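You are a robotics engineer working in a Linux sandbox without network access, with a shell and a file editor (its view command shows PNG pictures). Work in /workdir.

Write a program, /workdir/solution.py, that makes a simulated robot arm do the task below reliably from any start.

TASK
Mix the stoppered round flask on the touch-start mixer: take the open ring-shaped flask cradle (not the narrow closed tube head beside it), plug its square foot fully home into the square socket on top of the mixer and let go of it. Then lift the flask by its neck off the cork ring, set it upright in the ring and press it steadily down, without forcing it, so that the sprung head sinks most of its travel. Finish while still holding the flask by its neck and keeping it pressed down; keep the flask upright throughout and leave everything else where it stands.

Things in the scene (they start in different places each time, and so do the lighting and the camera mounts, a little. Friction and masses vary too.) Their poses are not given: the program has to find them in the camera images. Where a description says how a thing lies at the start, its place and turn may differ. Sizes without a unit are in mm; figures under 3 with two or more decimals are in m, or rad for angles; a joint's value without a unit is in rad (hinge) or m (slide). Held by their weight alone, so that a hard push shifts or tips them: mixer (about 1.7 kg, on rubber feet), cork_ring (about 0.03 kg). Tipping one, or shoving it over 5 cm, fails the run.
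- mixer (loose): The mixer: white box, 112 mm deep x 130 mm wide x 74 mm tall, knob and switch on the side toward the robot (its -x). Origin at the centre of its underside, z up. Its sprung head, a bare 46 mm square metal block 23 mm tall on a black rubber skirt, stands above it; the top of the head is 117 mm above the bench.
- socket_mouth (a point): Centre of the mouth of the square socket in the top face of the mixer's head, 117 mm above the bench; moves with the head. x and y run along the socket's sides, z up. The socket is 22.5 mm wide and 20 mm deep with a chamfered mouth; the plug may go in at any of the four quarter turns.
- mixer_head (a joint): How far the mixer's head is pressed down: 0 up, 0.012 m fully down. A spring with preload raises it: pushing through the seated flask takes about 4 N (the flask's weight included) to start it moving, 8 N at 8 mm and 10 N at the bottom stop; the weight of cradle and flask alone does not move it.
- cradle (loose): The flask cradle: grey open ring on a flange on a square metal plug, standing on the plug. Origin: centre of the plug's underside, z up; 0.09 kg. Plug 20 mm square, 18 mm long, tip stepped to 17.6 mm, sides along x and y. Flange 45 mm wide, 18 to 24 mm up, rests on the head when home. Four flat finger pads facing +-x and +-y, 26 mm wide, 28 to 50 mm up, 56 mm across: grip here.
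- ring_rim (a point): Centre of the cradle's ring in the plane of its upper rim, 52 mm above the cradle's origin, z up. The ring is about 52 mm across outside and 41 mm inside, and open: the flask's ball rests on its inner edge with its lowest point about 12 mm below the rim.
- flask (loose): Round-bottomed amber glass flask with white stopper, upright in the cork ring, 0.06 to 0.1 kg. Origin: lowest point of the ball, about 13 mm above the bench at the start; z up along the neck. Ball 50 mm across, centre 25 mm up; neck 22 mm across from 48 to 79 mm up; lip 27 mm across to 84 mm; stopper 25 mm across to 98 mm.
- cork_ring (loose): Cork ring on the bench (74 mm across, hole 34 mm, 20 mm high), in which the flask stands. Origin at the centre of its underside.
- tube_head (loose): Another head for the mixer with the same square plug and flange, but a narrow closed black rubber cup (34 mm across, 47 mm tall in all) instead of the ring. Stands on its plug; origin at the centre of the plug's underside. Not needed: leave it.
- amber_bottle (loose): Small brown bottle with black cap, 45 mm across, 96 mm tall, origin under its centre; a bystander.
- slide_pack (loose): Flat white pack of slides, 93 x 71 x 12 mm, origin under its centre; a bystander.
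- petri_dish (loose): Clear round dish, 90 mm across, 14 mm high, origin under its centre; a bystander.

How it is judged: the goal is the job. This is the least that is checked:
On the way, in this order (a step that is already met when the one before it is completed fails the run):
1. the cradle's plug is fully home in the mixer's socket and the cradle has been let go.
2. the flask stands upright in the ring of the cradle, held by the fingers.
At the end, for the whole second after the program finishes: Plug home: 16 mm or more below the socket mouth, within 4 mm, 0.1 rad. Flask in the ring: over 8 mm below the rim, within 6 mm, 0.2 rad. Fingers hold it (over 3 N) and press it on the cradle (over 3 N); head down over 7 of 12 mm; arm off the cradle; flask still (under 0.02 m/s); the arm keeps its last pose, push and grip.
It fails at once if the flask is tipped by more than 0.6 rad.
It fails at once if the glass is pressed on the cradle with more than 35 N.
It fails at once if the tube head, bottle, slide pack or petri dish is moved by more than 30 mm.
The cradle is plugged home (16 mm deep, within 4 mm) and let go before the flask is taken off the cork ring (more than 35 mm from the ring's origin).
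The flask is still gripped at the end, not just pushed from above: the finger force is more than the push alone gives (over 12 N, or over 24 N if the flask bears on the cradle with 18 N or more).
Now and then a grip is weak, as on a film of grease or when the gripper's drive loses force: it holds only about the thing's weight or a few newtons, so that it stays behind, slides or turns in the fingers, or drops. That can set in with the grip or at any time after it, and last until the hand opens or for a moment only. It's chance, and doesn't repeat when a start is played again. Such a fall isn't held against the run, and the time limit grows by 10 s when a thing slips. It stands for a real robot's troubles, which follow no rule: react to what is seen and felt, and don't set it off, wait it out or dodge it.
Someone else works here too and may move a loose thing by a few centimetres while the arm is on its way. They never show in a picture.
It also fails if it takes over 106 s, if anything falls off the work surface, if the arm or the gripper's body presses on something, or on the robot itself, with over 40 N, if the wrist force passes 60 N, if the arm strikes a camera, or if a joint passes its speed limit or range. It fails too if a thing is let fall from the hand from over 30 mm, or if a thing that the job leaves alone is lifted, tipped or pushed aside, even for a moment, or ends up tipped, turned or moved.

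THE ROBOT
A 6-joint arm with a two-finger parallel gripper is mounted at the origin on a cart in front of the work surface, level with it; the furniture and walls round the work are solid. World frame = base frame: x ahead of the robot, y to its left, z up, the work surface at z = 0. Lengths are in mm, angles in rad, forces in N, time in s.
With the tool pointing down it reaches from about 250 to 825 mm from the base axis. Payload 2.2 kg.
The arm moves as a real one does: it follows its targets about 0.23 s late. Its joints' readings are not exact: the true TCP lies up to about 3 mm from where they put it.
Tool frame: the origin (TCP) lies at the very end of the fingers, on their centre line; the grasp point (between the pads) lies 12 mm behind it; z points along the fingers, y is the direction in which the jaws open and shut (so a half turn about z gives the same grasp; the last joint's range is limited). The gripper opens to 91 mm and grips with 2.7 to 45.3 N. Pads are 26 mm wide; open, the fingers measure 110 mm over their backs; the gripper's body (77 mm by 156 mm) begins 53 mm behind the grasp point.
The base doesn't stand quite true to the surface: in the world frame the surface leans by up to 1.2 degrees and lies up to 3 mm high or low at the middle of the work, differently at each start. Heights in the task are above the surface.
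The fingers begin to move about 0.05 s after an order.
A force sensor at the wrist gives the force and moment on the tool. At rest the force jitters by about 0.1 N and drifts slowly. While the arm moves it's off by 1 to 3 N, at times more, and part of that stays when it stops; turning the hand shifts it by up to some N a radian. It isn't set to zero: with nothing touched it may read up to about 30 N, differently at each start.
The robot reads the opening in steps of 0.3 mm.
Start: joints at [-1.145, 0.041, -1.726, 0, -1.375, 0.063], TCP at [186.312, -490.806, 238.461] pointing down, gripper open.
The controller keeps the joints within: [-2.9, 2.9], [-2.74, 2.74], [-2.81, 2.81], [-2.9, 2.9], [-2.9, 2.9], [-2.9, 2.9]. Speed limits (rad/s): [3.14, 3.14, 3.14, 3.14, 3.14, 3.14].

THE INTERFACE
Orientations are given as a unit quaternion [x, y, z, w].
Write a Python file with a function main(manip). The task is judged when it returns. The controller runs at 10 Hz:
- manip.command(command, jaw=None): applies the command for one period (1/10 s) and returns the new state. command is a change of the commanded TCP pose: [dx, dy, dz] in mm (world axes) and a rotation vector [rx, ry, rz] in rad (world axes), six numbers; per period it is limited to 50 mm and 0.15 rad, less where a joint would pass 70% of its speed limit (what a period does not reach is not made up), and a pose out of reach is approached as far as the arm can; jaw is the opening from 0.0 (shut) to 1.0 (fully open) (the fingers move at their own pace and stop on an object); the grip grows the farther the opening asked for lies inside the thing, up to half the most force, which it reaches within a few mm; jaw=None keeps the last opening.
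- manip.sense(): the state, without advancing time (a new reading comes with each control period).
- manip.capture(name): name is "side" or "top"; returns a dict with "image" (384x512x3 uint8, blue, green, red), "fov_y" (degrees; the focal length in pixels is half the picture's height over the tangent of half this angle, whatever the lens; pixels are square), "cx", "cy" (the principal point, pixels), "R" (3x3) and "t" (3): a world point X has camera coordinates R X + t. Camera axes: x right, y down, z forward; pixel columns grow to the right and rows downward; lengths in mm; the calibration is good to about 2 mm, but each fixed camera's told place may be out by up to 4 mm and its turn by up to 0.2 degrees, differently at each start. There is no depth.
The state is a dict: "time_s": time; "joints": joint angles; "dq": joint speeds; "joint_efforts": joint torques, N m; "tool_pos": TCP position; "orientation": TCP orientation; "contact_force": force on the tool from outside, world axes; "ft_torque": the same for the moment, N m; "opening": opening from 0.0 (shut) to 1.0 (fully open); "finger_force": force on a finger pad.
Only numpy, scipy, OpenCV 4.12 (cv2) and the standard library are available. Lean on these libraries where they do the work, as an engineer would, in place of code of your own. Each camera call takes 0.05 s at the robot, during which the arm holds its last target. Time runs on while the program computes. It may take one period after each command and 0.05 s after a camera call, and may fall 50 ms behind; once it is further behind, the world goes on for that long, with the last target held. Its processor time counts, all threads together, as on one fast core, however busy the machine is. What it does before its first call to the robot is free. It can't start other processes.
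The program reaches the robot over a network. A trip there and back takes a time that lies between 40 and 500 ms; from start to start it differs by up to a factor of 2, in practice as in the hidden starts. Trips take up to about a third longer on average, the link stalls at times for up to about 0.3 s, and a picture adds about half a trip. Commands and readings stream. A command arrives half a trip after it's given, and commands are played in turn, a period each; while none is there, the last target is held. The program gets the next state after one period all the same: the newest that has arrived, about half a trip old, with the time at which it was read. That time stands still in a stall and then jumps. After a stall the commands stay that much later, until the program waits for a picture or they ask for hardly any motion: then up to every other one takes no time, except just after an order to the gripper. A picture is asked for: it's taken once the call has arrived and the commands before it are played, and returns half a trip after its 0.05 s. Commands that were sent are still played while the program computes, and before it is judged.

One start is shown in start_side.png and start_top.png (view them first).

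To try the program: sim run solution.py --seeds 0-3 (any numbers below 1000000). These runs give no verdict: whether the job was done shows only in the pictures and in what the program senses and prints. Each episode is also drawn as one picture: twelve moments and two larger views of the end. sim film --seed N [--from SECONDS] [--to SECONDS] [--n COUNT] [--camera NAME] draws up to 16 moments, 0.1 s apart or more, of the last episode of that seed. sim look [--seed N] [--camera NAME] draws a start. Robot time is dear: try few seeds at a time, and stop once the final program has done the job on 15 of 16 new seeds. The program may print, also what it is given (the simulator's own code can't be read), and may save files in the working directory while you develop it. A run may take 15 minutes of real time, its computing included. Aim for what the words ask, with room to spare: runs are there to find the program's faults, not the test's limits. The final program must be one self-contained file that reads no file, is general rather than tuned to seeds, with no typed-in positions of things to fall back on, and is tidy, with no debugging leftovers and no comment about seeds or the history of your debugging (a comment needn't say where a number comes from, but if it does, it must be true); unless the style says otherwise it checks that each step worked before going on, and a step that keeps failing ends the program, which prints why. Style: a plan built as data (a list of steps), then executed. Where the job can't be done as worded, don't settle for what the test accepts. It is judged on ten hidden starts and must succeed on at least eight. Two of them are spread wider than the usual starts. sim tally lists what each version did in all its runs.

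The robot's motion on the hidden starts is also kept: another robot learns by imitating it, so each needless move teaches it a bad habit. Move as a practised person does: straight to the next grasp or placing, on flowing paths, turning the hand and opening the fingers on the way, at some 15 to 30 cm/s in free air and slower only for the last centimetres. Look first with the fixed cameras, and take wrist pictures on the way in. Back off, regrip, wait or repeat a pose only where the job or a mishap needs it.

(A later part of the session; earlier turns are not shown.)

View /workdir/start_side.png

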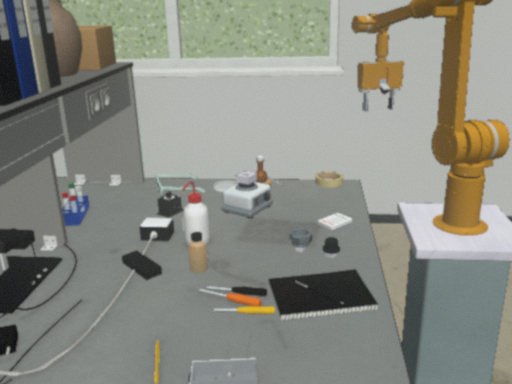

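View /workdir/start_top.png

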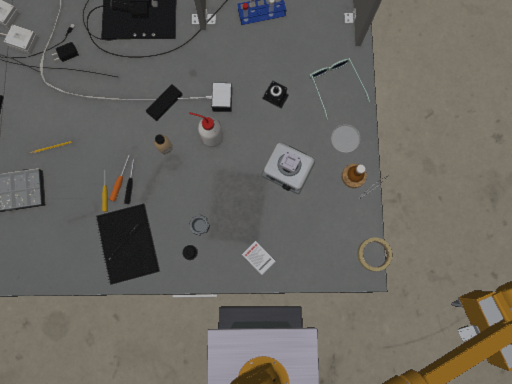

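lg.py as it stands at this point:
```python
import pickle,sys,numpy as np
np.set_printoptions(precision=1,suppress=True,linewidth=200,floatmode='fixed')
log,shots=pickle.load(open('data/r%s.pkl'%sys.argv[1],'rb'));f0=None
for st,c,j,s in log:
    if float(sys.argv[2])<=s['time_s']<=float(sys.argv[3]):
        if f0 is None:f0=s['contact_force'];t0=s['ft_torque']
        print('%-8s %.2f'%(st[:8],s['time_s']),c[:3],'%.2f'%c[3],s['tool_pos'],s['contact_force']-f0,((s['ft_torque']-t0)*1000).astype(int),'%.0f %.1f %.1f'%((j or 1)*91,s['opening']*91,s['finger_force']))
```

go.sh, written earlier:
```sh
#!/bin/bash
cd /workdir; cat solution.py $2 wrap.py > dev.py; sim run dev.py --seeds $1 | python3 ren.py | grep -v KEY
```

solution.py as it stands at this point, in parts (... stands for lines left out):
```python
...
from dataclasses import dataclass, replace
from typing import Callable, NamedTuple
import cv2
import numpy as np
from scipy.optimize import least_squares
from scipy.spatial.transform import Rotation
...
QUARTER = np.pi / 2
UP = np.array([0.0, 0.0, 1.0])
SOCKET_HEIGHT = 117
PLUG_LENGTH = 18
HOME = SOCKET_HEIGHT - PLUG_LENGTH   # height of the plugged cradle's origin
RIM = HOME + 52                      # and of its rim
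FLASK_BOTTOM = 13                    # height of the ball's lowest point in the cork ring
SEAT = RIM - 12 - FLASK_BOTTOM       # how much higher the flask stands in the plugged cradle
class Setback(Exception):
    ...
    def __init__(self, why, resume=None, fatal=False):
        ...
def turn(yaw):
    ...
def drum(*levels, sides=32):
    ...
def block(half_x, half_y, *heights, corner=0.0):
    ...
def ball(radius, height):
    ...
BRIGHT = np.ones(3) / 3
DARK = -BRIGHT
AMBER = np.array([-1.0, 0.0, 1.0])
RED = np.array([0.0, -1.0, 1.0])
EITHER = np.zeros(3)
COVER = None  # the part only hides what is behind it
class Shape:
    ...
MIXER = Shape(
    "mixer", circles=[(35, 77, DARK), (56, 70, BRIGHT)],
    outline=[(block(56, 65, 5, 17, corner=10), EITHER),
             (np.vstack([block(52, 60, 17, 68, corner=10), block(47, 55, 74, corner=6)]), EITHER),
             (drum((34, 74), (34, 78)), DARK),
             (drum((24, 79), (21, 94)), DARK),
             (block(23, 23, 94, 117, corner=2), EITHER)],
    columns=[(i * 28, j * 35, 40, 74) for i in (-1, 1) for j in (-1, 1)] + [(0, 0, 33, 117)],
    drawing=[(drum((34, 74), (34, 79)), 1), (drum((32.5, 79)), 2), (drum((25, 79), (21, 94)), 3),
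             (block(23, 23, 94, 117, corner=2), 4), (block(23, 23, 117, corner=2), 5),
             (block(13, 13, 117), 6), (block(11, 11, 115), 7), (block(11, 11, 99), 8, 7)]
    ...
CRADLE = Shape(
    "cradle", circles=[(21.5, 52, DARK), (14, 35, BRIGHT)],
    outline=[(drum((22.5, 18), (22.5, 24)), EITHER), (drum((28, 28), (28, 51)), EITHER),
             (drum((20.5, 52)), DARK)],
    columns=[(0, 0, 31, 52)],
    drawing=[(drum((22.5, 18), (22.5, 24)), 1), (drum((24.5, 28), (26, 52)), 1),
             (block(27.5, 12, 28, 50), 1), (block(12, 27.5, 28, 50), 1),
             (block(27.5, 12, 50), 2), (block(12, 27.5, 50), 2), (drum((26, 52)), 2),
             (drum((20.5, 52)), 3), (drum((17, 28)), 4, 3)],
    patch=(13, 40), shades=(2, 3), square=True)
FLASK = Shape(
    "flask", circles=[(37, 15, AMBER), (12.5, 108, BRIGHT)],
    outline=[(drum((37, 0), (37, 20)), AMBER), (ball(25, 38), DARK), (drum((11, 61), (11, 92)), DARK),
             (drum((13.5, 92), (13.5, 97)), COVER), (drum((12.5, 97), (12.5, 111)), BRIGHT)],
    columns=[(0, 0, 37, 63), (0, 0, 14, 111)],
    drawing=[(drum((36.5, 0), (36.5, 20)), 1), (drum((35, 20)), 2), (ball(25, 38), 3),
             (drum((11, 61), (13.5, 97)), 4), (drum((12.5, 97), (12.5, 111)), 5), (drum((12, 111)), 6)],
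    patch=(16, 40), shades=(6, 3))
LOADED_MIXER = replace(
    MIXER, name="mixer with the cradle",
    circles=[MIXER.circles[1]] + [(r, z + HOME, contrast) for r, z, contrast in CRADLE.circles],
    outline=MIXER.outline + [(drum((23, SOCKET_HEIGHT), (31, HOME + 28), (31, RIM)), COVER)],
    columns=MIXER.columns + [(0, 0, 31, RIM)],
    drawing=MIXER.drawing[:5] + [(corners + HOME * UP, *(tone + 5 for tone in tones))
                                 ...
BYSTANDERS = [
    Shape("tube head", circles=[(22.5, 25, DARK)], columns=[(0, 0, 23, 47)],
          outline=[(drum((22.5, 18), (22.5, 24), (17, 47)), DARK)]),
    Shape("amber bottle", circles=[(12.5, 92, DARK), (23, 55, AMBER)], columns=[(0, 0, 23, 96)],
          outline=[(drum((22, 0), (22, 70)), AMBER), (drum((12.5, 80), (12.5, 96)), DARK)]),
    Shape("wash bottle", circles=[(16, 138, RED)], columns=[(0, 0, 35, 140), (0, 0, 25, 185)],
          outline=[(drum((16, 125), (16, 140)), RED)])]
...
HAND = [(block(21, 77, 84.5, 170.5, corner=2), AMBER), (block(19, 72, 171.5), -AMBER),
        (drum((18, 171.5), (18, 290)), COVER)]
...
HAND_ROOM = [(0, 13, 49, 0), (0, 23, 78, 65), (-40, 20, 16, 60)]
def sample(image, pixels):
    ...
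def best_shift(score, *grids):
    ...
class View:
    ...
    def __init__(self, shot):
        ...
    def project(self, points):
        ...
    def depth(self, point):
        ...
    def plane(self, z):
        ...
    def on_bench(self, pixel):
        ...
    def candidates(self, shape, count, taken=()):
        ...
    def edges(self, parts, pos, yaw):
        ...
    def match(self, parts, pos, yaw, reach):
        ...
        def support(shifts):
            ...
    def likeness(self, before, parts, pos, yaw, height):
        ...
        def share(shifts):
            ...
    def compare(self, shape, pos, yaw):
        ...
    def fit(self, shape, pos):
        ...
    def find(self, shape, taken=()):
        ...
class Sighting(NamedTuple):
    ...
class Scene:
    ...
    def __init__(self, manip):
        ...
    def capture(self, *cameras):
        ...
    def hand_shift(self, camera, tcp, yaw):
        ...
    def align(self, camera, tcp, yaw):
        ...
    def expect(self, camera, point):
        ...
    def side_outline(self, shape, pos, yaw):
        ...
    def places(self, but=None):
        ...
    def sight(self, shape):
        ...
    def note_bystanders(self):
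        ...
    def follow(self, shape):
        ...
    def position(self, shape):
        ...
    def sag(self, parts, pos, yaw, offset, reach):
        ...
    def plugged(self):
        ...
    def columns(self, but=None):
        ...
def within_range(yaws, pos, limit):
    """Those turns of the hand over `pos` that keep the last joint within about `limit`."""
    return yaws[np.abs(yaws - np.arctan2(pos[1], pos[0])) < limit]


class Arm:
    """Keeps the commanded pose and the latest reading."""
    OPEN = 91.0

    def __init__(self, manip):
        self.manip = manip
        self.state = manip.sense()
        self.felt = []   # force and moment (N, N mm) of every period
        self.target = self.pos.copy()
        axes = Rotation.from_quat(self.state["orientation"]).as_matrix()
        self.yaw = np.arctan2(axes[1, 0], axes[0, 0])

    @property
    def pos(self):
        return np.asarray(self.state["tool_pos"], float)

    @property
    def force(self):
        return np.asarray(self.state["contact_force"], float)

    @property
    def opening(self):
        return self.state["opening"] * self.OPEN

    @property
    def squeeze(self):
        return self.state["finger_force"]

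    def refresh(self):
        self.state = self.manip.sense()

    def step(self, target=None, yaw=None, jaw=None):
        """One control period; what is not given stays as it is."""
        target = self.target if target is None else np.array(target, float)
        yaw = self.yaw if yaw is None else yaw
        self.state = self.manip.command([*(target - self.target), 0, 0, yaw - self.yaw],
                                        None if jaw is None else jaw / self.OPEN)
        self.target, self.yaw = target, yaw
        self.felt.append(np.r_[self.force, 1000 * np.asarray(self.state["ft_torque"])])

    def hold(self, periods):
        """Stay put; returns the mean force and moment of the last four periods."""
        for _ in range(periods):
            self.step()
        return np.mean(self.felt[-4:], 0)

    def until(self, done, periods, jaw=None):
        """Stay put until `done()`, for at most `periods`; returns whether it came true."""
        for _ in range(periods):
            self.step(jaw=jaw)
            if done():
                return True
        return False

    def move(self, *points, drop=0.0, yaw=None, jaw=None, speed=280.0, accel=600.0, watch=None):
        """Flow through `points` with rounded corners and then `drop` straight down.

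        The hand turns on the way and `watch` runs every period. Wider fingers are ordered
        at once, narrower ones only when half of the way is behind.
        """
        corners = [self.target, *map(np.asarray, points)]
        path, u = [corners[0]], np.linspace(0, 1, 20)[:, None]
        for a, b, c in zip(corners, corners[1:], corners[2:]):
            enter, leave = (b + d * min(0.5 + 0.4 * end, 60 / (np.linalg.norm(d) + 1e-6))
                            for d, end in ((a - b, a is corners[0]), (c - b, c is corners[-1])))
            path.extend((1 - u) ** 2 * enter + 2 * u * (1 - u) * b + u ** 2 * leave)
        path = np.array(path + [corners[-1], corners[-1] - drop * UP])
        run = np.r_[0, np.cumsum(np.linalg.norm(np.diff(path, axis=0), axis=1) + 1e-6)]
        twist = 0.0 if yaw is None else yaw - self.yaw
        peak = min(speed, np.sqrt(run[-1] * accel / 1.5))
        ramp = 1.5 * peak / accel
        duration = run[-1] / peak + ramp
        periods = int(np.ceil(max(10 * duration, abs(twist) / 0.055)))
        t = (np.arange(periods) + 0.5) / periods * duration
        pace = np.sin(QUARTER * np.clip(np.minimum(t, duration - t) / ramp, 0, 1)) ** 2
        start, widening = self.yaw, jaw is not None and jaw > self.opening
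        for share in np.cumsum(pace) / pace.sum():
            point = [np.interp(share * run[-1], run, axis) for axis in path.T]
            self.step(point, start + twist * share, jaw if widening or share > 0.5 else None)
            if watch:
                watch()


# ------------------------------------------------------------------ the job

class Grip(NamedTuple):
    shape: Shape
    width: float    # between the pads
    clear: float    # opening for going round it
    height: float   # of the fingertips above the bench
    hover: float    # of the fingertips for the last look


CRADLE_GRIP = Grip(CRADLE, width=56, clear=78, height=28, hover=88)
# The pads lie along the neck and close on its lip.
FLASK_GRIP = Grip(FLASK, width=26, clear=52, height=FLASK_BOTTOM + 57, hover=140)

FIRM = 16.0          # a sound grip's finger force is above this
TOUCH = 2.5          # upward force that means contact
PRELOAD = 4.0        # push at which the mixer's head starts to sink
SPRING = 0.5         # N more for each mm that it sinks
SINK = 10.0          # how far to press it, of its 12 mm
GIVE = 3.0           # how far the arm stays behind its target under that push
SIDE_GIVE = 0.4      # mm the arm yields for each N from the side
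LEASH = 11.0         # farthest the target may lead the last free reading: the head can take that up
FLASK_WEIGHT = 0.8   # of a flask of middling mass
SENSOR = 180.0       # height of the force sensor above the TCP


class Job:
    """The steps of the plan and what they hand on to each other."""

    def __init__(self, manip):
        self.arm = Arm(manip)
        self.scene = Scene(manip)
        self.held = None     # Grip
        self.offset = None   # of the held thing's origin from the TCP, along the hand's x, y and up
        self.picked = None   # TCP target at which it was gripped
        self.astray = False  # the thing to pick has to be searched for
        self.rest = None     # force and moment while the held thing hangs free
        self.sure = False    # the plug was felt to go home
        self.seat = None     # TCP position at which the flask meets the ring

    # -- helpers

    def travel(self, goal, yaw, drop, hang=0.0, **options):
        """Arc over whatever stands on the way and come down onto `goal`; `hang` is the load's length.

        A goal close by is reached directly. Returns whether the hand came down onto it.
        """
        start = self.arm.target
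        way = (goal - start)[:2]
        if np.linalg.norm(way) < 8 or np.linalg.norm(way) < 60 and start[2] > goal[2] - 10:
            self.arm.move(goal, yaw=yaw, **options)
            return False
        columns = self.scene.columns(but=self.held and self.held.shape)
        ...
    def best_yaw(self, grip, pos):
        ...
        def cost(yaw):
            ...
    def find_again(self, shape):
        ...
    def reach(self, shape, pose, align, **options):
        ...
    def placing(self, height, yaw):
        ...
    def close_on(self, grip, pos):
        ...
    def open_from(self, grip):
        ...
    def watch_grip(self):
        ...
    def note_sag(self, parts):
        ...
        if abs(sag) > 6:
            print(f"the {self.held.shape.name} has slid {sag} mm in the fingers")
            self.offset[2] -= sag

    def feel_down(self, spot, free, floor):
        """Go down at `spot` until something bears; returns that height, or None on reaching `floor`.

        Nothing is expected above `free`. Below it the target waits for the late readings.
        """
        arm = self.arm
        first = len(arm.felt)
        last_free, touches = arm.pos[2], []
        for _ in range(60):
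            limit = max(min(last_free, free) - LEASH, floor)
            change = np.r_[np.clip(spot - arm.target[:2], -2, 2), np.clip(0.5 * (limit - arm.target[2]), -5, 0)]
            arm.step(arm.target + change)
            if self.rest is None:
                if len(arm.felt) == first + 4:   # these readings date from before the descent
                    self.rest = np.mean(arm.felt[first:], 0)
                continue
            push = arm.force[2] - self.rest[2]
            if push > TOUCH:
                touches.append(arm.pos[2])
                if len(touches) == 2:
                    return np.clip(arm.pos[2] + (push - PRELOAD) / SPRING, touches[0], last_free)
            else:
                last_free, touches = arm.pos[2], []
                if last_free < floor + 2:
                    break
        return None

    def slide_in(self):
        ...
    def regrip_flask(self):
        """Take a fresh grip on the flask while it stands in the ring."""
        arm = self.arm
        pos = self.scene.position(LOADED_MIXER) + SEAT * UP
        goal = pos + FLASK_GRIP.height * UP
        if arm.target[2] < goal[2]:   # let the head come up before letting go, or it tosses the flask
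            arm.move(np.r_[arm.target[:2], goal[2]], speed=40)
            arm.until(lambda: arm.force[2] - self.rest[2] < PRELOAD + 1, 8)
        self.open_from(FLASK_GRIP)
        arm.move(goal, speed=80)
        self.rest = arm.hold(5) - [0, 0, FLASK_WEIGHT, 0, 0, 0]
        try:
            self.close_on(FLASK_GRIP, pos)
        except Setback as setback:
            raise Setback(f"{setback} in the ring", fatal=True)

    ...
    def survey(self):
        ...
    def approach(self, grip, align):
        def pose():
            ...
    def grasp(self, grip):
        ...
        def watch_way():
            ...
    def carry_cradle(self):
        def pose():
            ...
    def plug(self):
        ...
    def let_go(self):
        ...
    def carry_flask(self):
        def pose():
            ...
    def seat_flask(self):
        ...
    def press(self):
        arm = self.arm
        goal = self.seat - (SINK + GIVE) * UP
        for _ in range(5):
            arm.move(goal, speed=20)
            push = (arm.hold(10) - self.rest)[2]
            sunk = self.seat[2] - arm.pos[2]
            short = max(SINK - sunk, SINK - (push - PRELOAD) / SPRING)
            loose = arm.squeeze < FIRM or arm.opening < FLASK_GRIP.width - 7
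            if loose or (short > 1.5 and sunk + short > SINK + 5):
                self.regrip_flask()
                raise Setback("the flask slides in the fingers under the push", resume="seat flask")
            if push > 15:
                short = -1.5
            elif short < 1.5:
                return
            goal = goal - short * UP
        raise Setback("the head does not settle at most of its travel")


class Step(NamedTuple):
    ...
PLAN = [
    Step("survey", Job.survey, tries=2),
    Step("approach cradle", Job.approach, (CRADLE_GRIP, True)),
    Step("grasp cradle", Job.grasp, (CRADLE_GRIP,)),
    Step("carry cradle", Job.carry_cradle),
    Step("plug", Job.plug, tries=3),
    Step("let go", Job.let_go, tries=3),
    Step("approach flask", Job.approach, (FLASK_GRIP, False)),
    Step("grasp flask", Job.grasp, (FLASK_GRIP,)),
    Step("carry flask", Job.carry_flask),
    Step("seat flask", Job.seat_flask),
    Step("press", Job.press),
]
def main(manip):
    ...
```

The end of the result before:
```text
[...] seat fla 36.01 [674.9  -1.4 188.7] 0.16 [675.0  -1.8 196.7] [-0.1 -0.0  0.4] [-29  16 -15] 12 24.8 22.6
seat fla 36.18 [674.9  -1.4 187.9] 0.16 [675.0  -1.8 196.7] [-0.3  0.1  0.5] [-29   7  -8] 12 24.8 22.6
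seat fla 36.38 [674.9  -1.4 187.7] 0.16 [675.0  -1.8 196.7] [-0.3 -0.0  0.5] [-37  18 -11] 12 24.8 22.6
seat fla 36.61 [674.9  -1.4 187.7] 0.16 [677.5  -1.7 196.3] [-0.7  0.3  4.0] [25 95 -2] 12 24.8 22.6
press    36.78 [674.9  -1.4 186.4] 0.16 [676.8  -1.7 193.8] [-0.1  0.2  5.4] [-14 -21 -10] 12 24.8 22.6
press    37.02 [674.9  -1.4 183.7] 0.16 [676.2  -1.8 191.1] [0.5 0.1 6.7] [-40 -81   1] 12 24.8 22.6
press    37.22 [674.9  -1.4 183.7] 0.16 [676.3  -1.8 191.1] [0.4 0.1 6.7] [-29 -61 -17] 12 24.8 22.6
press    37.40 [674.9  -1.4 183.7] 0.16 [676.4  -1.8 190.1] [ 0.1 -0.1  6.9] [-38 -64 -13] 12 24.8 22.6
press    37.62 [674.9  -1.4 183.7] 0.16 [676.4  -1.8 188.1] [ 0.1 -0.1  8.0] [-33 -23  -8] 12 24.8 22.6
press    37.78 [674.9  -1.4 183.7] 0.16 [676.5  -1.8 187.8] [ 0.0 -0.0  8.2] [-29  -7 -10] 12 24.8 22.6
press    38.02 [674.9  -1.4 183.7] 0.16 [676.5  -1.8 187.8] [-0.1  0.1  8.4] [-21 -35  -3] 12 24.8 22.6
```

```bash
cd /workdir && python3 - <<'E'
s=open('solution.py').read()
def r(a,b):
    global s
    assert s.count(a)==1,a
    s=s.replace(a,b)
r('''        if arm.target[2] < goal[2]:   # let the head come up before letting go, or it tosses the flask
            arm.move(np.r_[arm.target[:2], goal[2]], speed=40)
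            arm.until(lambda: arm.force[2] - self.rest[2] < PRELOAD + 1, 8)
''','''        if self.held and self.push > TOUCH:   # let the head come up first, or it tosses the flask
            arm.move(np.r_[arm.target[:2], arm.pos[2] + sunk_by(self.push)], speed=80)
            arm.until(lambda: self.push < PRELOAD + 1, 6)
''')
r('''        Nothing is expected above `free`. Below it the target waits for the late readings.
''','''        The target waits for the late readings, the more so below `free`, where contact is expected.
''')
r("limit = max(min(last_free, free) - LEASH, floor)","limit = max(min(last_free, free) - LEASH, last_free - 2 * LEASH, floor)")
r('''            push = arm.force[2] - self.rest[2]
            if push > TOUCH:
''','''            if self.push > TOUCH:
''')
r("arm.pos[2] + (push - PRELOAD) / SPRING, touches[0]","arm.pos[2] + sunk_by(self.push), touches[0]")
r("short = max(SINK - sunk, SINK - (push - PRELOAD) / SPRING)","short = SINK - min(sunk, sunk_by(push))")
r('''

class Job:''','''

def sunk_by(push):
    """How far a push holds the mixer's head down."""
    return np.clip((push - PRELOAD) / SPRING, 0, TRAVEL)


class Job:''')
r('''SINK = 10.0          # how far to press it, of its 12 mm
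''','''TRAVEL = 12.0        # of the head
SINK = 10.0          # how far to press it
''')
r('''    # -- helpers

''','''    # -- helpers

    @property
    def push(self):
        """The force with which the held thing bears on what is under it."""
        return self.arm.force[2] - self.rest[2]

''')
r("LEASH = 11.0         # farthest the target may lead the last free reading: the head can take that up","LEASH = 11.0         # how far the target may lead the last free reading: the head can take that up")
open('solution.py','w').write(s)
E
grep -n "self.rest" solution.py; sed -n '/def carry_flask/,/^class Step/p' solution.py
```

```text
569:        self.rest = None     # force and moment while the held thing hangs free
578:        return self.arm.force[2] - self.rest[2]
712:            if self.rest is None:
714:                    self.rest = np.mean(arm.felt[first:], 0)
732:            fx, fy, fz, mx, my, _ = arm.hold(8) - self.rest
751:        self.rest = arm.hold(5) - [0, 0, FLASK_WEIGHT, 0, 0, 0]
805:        spot, self.rest = mouth[:2], None
812:            spot = arm.pos[:2] + SIDE_GIVE * (arm.force[:2] - self.rest[:2])
847:            self.rest = None
864:            push = (arm.hold(10) - self.rest)[2]
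    def carry_flask(self):
        def pose():
            return self.placing(SEAT + 35, self.arm.yaw), self.arm.yaw

        try:
            self.reach(LOADED_MIXER, pose, False, hang=-self.offset[2] - FLASK_BOTTOM, watch=self.watch_grip)
            self.watch_grip()
            self.note_sag(FLASK.outline[1:3])
        except Setback:
            if self.held or np.linalg.norm((self.arm.pos - pose()[0])[:2]) > 10:
                raise
            print("the flask has slipped out above the ring")
            self.regrip_flask()
        else:
            self.rest = None

    def seat_flask(self):
        arm = self.arm
        seat = self.placing(SEAT, arm.yaw)
        stop = self.feel_down(seat[:2], seat[2] + 6, seat[2] - 9)
        slid = abs(self.offset[2] + FLASK_GRIP.height)
        if stop is None or abs(stop - seat[2] - 1) > 6 or slid > 6:
            self.regrip_flask()
            raise Setback("the flask has slid in the fingers")
        self.seat = np.r_[seat[:2], stop]

    def press(self):
        arm = self.arm
        goal = self.seat - (SINK + GIVE) * UP
        for _ in range(5):
            arm.move(goal, speed=20)
            push = (arm.hold(10) - self.rest)[2]
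            sunk = self.seat[2] - arm.pos[2]
            short = SINK - min(sunk, sunk_by(push))
            loose = arm.squeeze < FIRM or arm.opening < FLASK_GRIP.width - 7
            if loose or (short > 1.5 and sunk + short > SINK + 5):
                self.regrip_flask()
                raise Setback("the flask slides in the fingers under the push", resume="seat flask")
            if push > 15:
                short = -1.5
            elif short < 1.5:
                return
            goal = goal - short * UP
        raise Setback("the head does not settle at most of its travel")


class Step(NamedTuple):
```

```bash
cd /workdir && python3 - <<'E'
s=open('solution.py').read()
s=s.replace("goal = goal - short * UP","goal = goal - min(short, 4) * UP")
open('solution.py','w').write(s)
E
cat f4.py > f5.py; cat >> f5.py <<'E'
def _badplug(job,once=[1]):
    if not once: return Job.plug(job)
    once.pop(); m=job.placing(SOCKET_HEIGHT,job.arm.yaw)+[0,6,0]; job.rest=None
    print('stop',job.feel_down(m[:2],m[2]+2,m[2]-8),m); job.arm.move(job.arm.target+4*UP); job.arm.hold(5); job.sure=False
PLAN=[s._replace(action=_badplug) if s.name=='plug' else s for s in PLAN]
E
./go.sh 23 f5.py; python3 lg.py 23 11 60 | awk 'NR%3==0' | cut -c1-110
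```

```text
seed 23: stopped at 27.29 s: the force at the wrist passed 60 N (27.29 s, 0.3 s of it while the program computed)
  peaks (forces smoothed over 0.04 s; joint_speed as a share of its limit): {'wrist_N': 60.37, 'joint_speed': 0.27}; upsets: ['cradle was moved 27 mm at 3.8 s']
  printed:
    5.9 the cradle has moved by 26 mm
    13.6 stop 152.2018525532987 [546.8 -22.6 151.7]
    18.7 let go: no firm grip on the cradle (42 mm, 5 N)
seed 23 drawn, picture: /workdir/pics/film_49_23.png
1 run
carry cr 11.29 [549.5 -29.6 176.2] -0.37 [553.6   7.2 229.3] [ 0.8 -0.3  1.7] [-48  11  36] 42 55.7 22.6
carry cr 11.57 [549.5 -29.6 175.9] -0.37 [551.6 -23.7 199.8] [ 0.4 -0.4  0.9] [  6 -12  33] 42 55.7 22.6
plug     12.65 [546.9 -28.7 160.9] -0.37 [549.6 -30.0 176.6] [0.3 0.5 1.0] [ 2 -9 33] 42 55.7 22.6
plug     12.78 [546.9 -28.7 146.0] -0.37 [548.8 -30.0 173.9] [-0.2  0.2  1.3] [13 -6 20] 42 55.7 22.6
plug     13.25 [546.9 -28.7 141.8] -0.37 [547.0 -30.0 156.8] [-0.2  0.4  1.2] [  4 -11  29] 42 55.7 22.6
plug     13.53 [546.9 -28.7 140.4] -0.37 [547.1 -30.0 147.8] [-1.4 -0.1  5.9] [-70 295  49] 42 55.7 22.6
plug     13.85 [546.9 -28.7 134.7] -0.37 [547.7 -29.3 142.8] [ 3.0 -0.6  1.4] [-239 -596   -4] 42 55.7 22.6
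plug     14.15 [546.9 -28.7 131.2] -0.37 [547.7 -29.1 139.2] [ 4.1 -0.8  1.9] [-349 -900  -23] 42 55.7 22.6
plug     14.44 [546.9 -28.7 126.6] -0.37 [547.8 -29.2 134.4] [ 5.0 -1.4  1.9] [ -413 -1053   -28] 42 55.7 22.7
let go   14.70 [546.9 -28.7 125.5] -0.37 [547.9 -29.2 131.8] [ 3.4 -1.8  6.6] [-512 -623  -26] 78 55.7 22.7
let go   15.00 [546.9 -28.7 125.5] -0.37 [546.3 -28.9 126.8] [-0.1  0.3  2.1] [27 -4 17] 78 59.3 0.0
approach 15.32 [546.7 -28.8 136.5] -0.37 [545.5 -28.7 124.9] [0.1 0.6 2.0] [12  0  7] 78 78.0 0.0
approach 15.61 [525.9 -55.5 177.9] -0.37 [545.5 -28.7 124.9] [-0.1  0.6  1.9] [ 13 -10  20] 78 78.0 0.0
approach 15.94 [ 475.4 -120.2  180.7] -0.37 [540.1 -36.0 156.8] [-0.2  1.9  1.9] [36  7 23] 52 78.0 0.0
approach 16.23 [ 445.2 -158.8  157.6] -0.37 [510.9 -83.7 185.4] [0.3 0.8 1.7] [ 4 17 34] 52 61.5 0.0
approach 16.54 [ 444.5 -159.6  146.7] -0.37 [ 463.1 -142.2  178.7] [ 0.1 -0.3  2.2] [-27  34  11] 52 52.0 0.0
grasp fl 17.24 [ 444.5 -159.6  138.8] -0.37 [ 445.0 -159.8  148.2] [0.0 0.7 1.9] [  5 -10  16] 52 52.0 0.0
grasp fl 17.57 [ 444.5 -159.6  105.3] -0.37 [ 444.9 -160.0  143.7] [0.4 0.3 2.3] [10  0 17] 52 52.0 0.0
grasp fl 17.86 [ 444.5 -159.6   79.1] -0.37 [ 444.9 -160.0  120.5] [-0.5  0.9  1.6] [19  6 35] 52 52.0 0.0
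grasp fl 18.17 [ 444.5 -159.6   76.7] -0.37 [ 444.4 -159.9   88.7] [0.6 0.7 1.6] [-1 -9 18] 52 52.0 0.0
grasp fl 18.46 [ 444.5 -159.6   76.7] -0.37 [ 444.7 -160.0   78.9] [-0.5  0.7  1.8] [ 0 -7 21] 12 52.0 0.0
grasp fl 18.77 [ 444.5 -159.6   76.7] -0.37 [ 444.7 -160.0   77.7] [-0.2  0.5  1.8] [ 3 -2 17] 12 34.6 0.0
carry fl 19.07 [ 444.5 -159.6   79.8] -0.37 [ 444.7 -160.0   77.6] [-0.1  0.5  2.1] [-35   5  25] 12 25.4 22.7
carry fl 19.36 [ 444.5 -159.6  119.0] -0.37 [ 444.7 -160.0   77.6] [-0.2  0.6  2.2] [-35  23  24] 12 25.4 22.7
carry fl 19.67 [ 444.5 -159.6  196.4] -0.37 [ 439.5 -158.5   89.1] [-0.3  0.6  0.3] [12 36 28] 12 25.4 22.7
carry fl 19.98 [ 466.2 -131.9  262.5] -0.37 [ 442.9 -159.5  151.7] [0.5 0.7 0.8] [  1 -16  11] 12 25.4 22.7
carry fl 20.27 [515.9 -68.3 265.6] -0.37 [ 449.3 -154.6  225.9] [-1.2  0.1  0.5] [-42  47  31] 12 25.4 22.7
carry fl 20.57 [546.0 -29.7 246.1] -0.37 [ 487.2 -107.6  264.1] [0.5 0.4 1.5] [ 7 10 17] 12 25.4 22.7
carry fl 20.88 [546.8 -28.6 235.8] -0.37 [528.7 -51.9 259.9] [-0.1  1.2  2.1] [23  2  6] 12 25.4 22.7
seat fla 21.57 [546.8 -28.6 227.8] -0.37 [548.0 -29.2 238.3] [-0.3  0.7  0.7] [ 6 21 16] 29 25.4 22.7
seat fla 21.87 [546.8 -28.6 222.8] -0.37 [548.0 -29.0 231.2] [-0.1  0.5  1.8] [ 8 12 19] 12 29.4 0.0
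seat fla 22.15 [546.8 -28.6 207.8] -0.37 [547.7 -28.9 229.0] [-0.9  0.8  5.9] [ 33 104  36] 12 23.6 22.6
seat fla 22.47 [546.8 -28.6 199.9] -0.37 [547.9 -29.0 217.7] [-1.0  0.3 11.0] [ -9 212  29] 12 23.6 22.7
seat fla 22.76 [546.8 -28.6 199.9] -0.37 [552.1 -30.0 215.8] [-5.4  1.2 42.0] [ 141 1053   32] 12 23.6 22.7
seat fla 23.06 [546.8 -28.6 199.9] -0.37 [553.9 -30.2 215.4] [-4.1  0.9 44.6] [ 12 828  31] 12 23.6 22.8
seat fla 23.38 [546.8 -28.6 199.9] -0.37 [554.0 -30.2 215.4] [-4.1  0.8 45.2] [ 15 863  24] 52 23.6 22.8
seat fla 23.65 [546.8 -28.6 199.9] -0.37 [552.2 -30.2 209.9] [ 0.2  2.3 -0.8] [115 -20  35] 52 28.8 0.0
seat fla 23.96 [546.5 -28.5 199.9] -0.37 [546.3 -29.5 199.1] [0.0 0.5 1.8] [11  8 21] 52 51.7 0.0
seat fla 24.26 [546.5 -28.5 199.9] -0.37 [546.2 -29.1 199.0] [0.0 0.6 2.0] [ 2  2 29] 52 52.0 0.0
seat fla 24.56 [546.5 -28.5 199.9] -0.37 [546.2 -29.0 199.0] [0.1 0.5 1.7] [-5 14 13] 12 52.0 0.0
seat fla 24.83 [546.5 -28.5 199.9] -0.37 [546.2 -28.9 199.0] [-0.0  0.4  1.7] [ 2  7 20] 12 38.2 0.0
seat fla 25.15 [546.4 -28.5 194.9] -0.37 [546.2 -28.9 199.2] [0.1 0.6 1.1] [ 21 -40  25] 12 24.8 22.6
seat fla 25.47 [546.4 -28.5 190.6] -0.37 [546.3 -28.9 199.9] [0.1 0.5 1.0] [ 8 -8 18] 12 24.8 22.7
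seat fla 25.77 [546.4 -28.5 190.1] -0.37 [547.9 -28.9 197.8] [-0.9  0.4  5.9] [-28  95  18] 12 24.8 22.6
press    26.06 [546.4 -28.5 187.0] -0.37 [547.3 -28.9 193.4] [-0.3  0.8  7.4] [57 -4 33] 12 24.8 22.6
press    26.37 [546.4 -28.5 185.5] -0.37 [547.5 -28.9 192.2] [-0.2  0.7  8.3] [22 32 15] 12 24.8 22.6
press    26.65 [546.4 -28.5 185.5] -0.37 [547.6 -28.9 189.5] [-0.4  0.7  9.5] [-2 77 36] 12 24.8 22.6
press    26.95 [546.4 -28.5 185.5] -0.37 [547.7 -28.9 189.0] [-0.7  0.7  9.5] [-19  71  23] 12 24.8 22.6
```

```bash
cd /workdir && sim film --seed 23 --from 13 --to 27.2 --n 16
```

```text
picture: /workdir/pics/part_3_23.png
```

View /workdir/pics/part_3_23.png

View /workdir/pics/film_49_23.png

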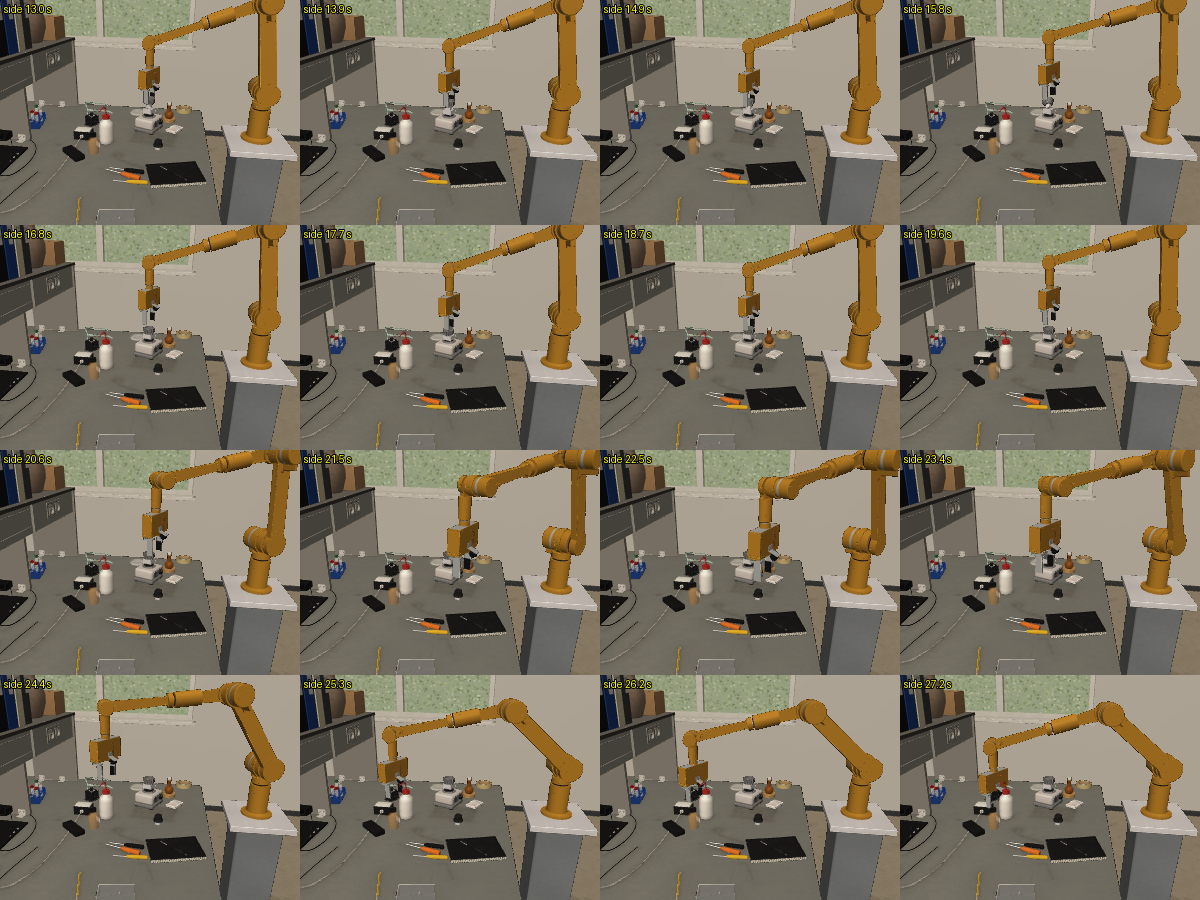

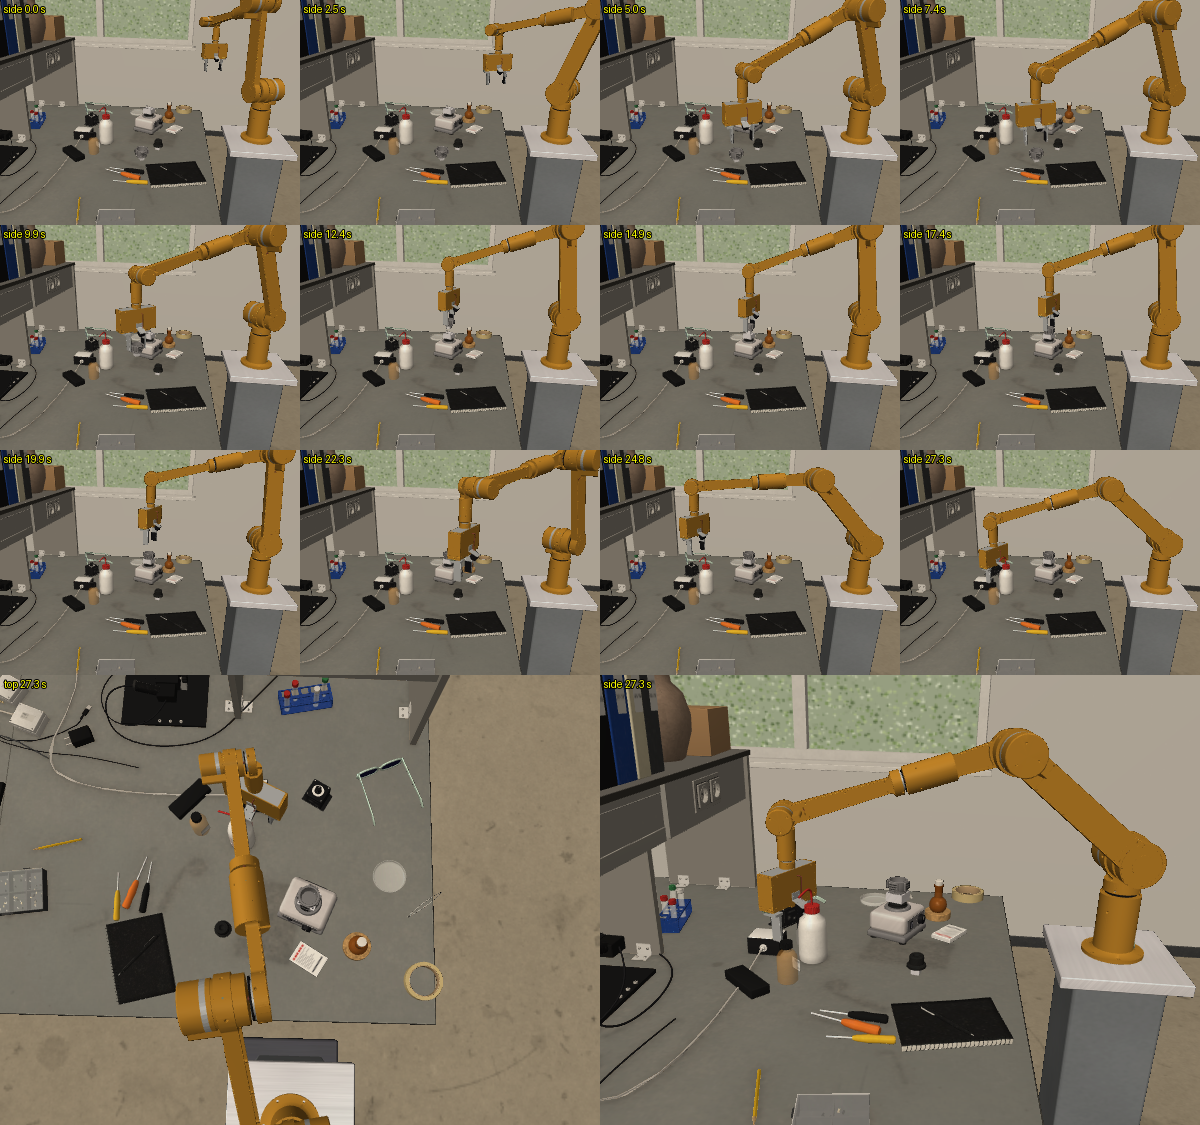

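```bash
cd /workdir && cat > t18.py <<'E'
import cv2,numpy as np
a=cv2.imread('pics/film_49_23.png');b=cv2.imread('pics/film_48_23.png')
cv2.imwrite('pics/v2.png',np.hstack([cv2.resize(i[840:960,840:960],None,fx=5,fy=5,interpolation=2) for i in(a,b)]+[cv2.resize(a[845:965,250:370],None,fx=5,fy=5,interpolation=2)]))
E
python3 t18.py
```

View /workdir/pics/v2.png

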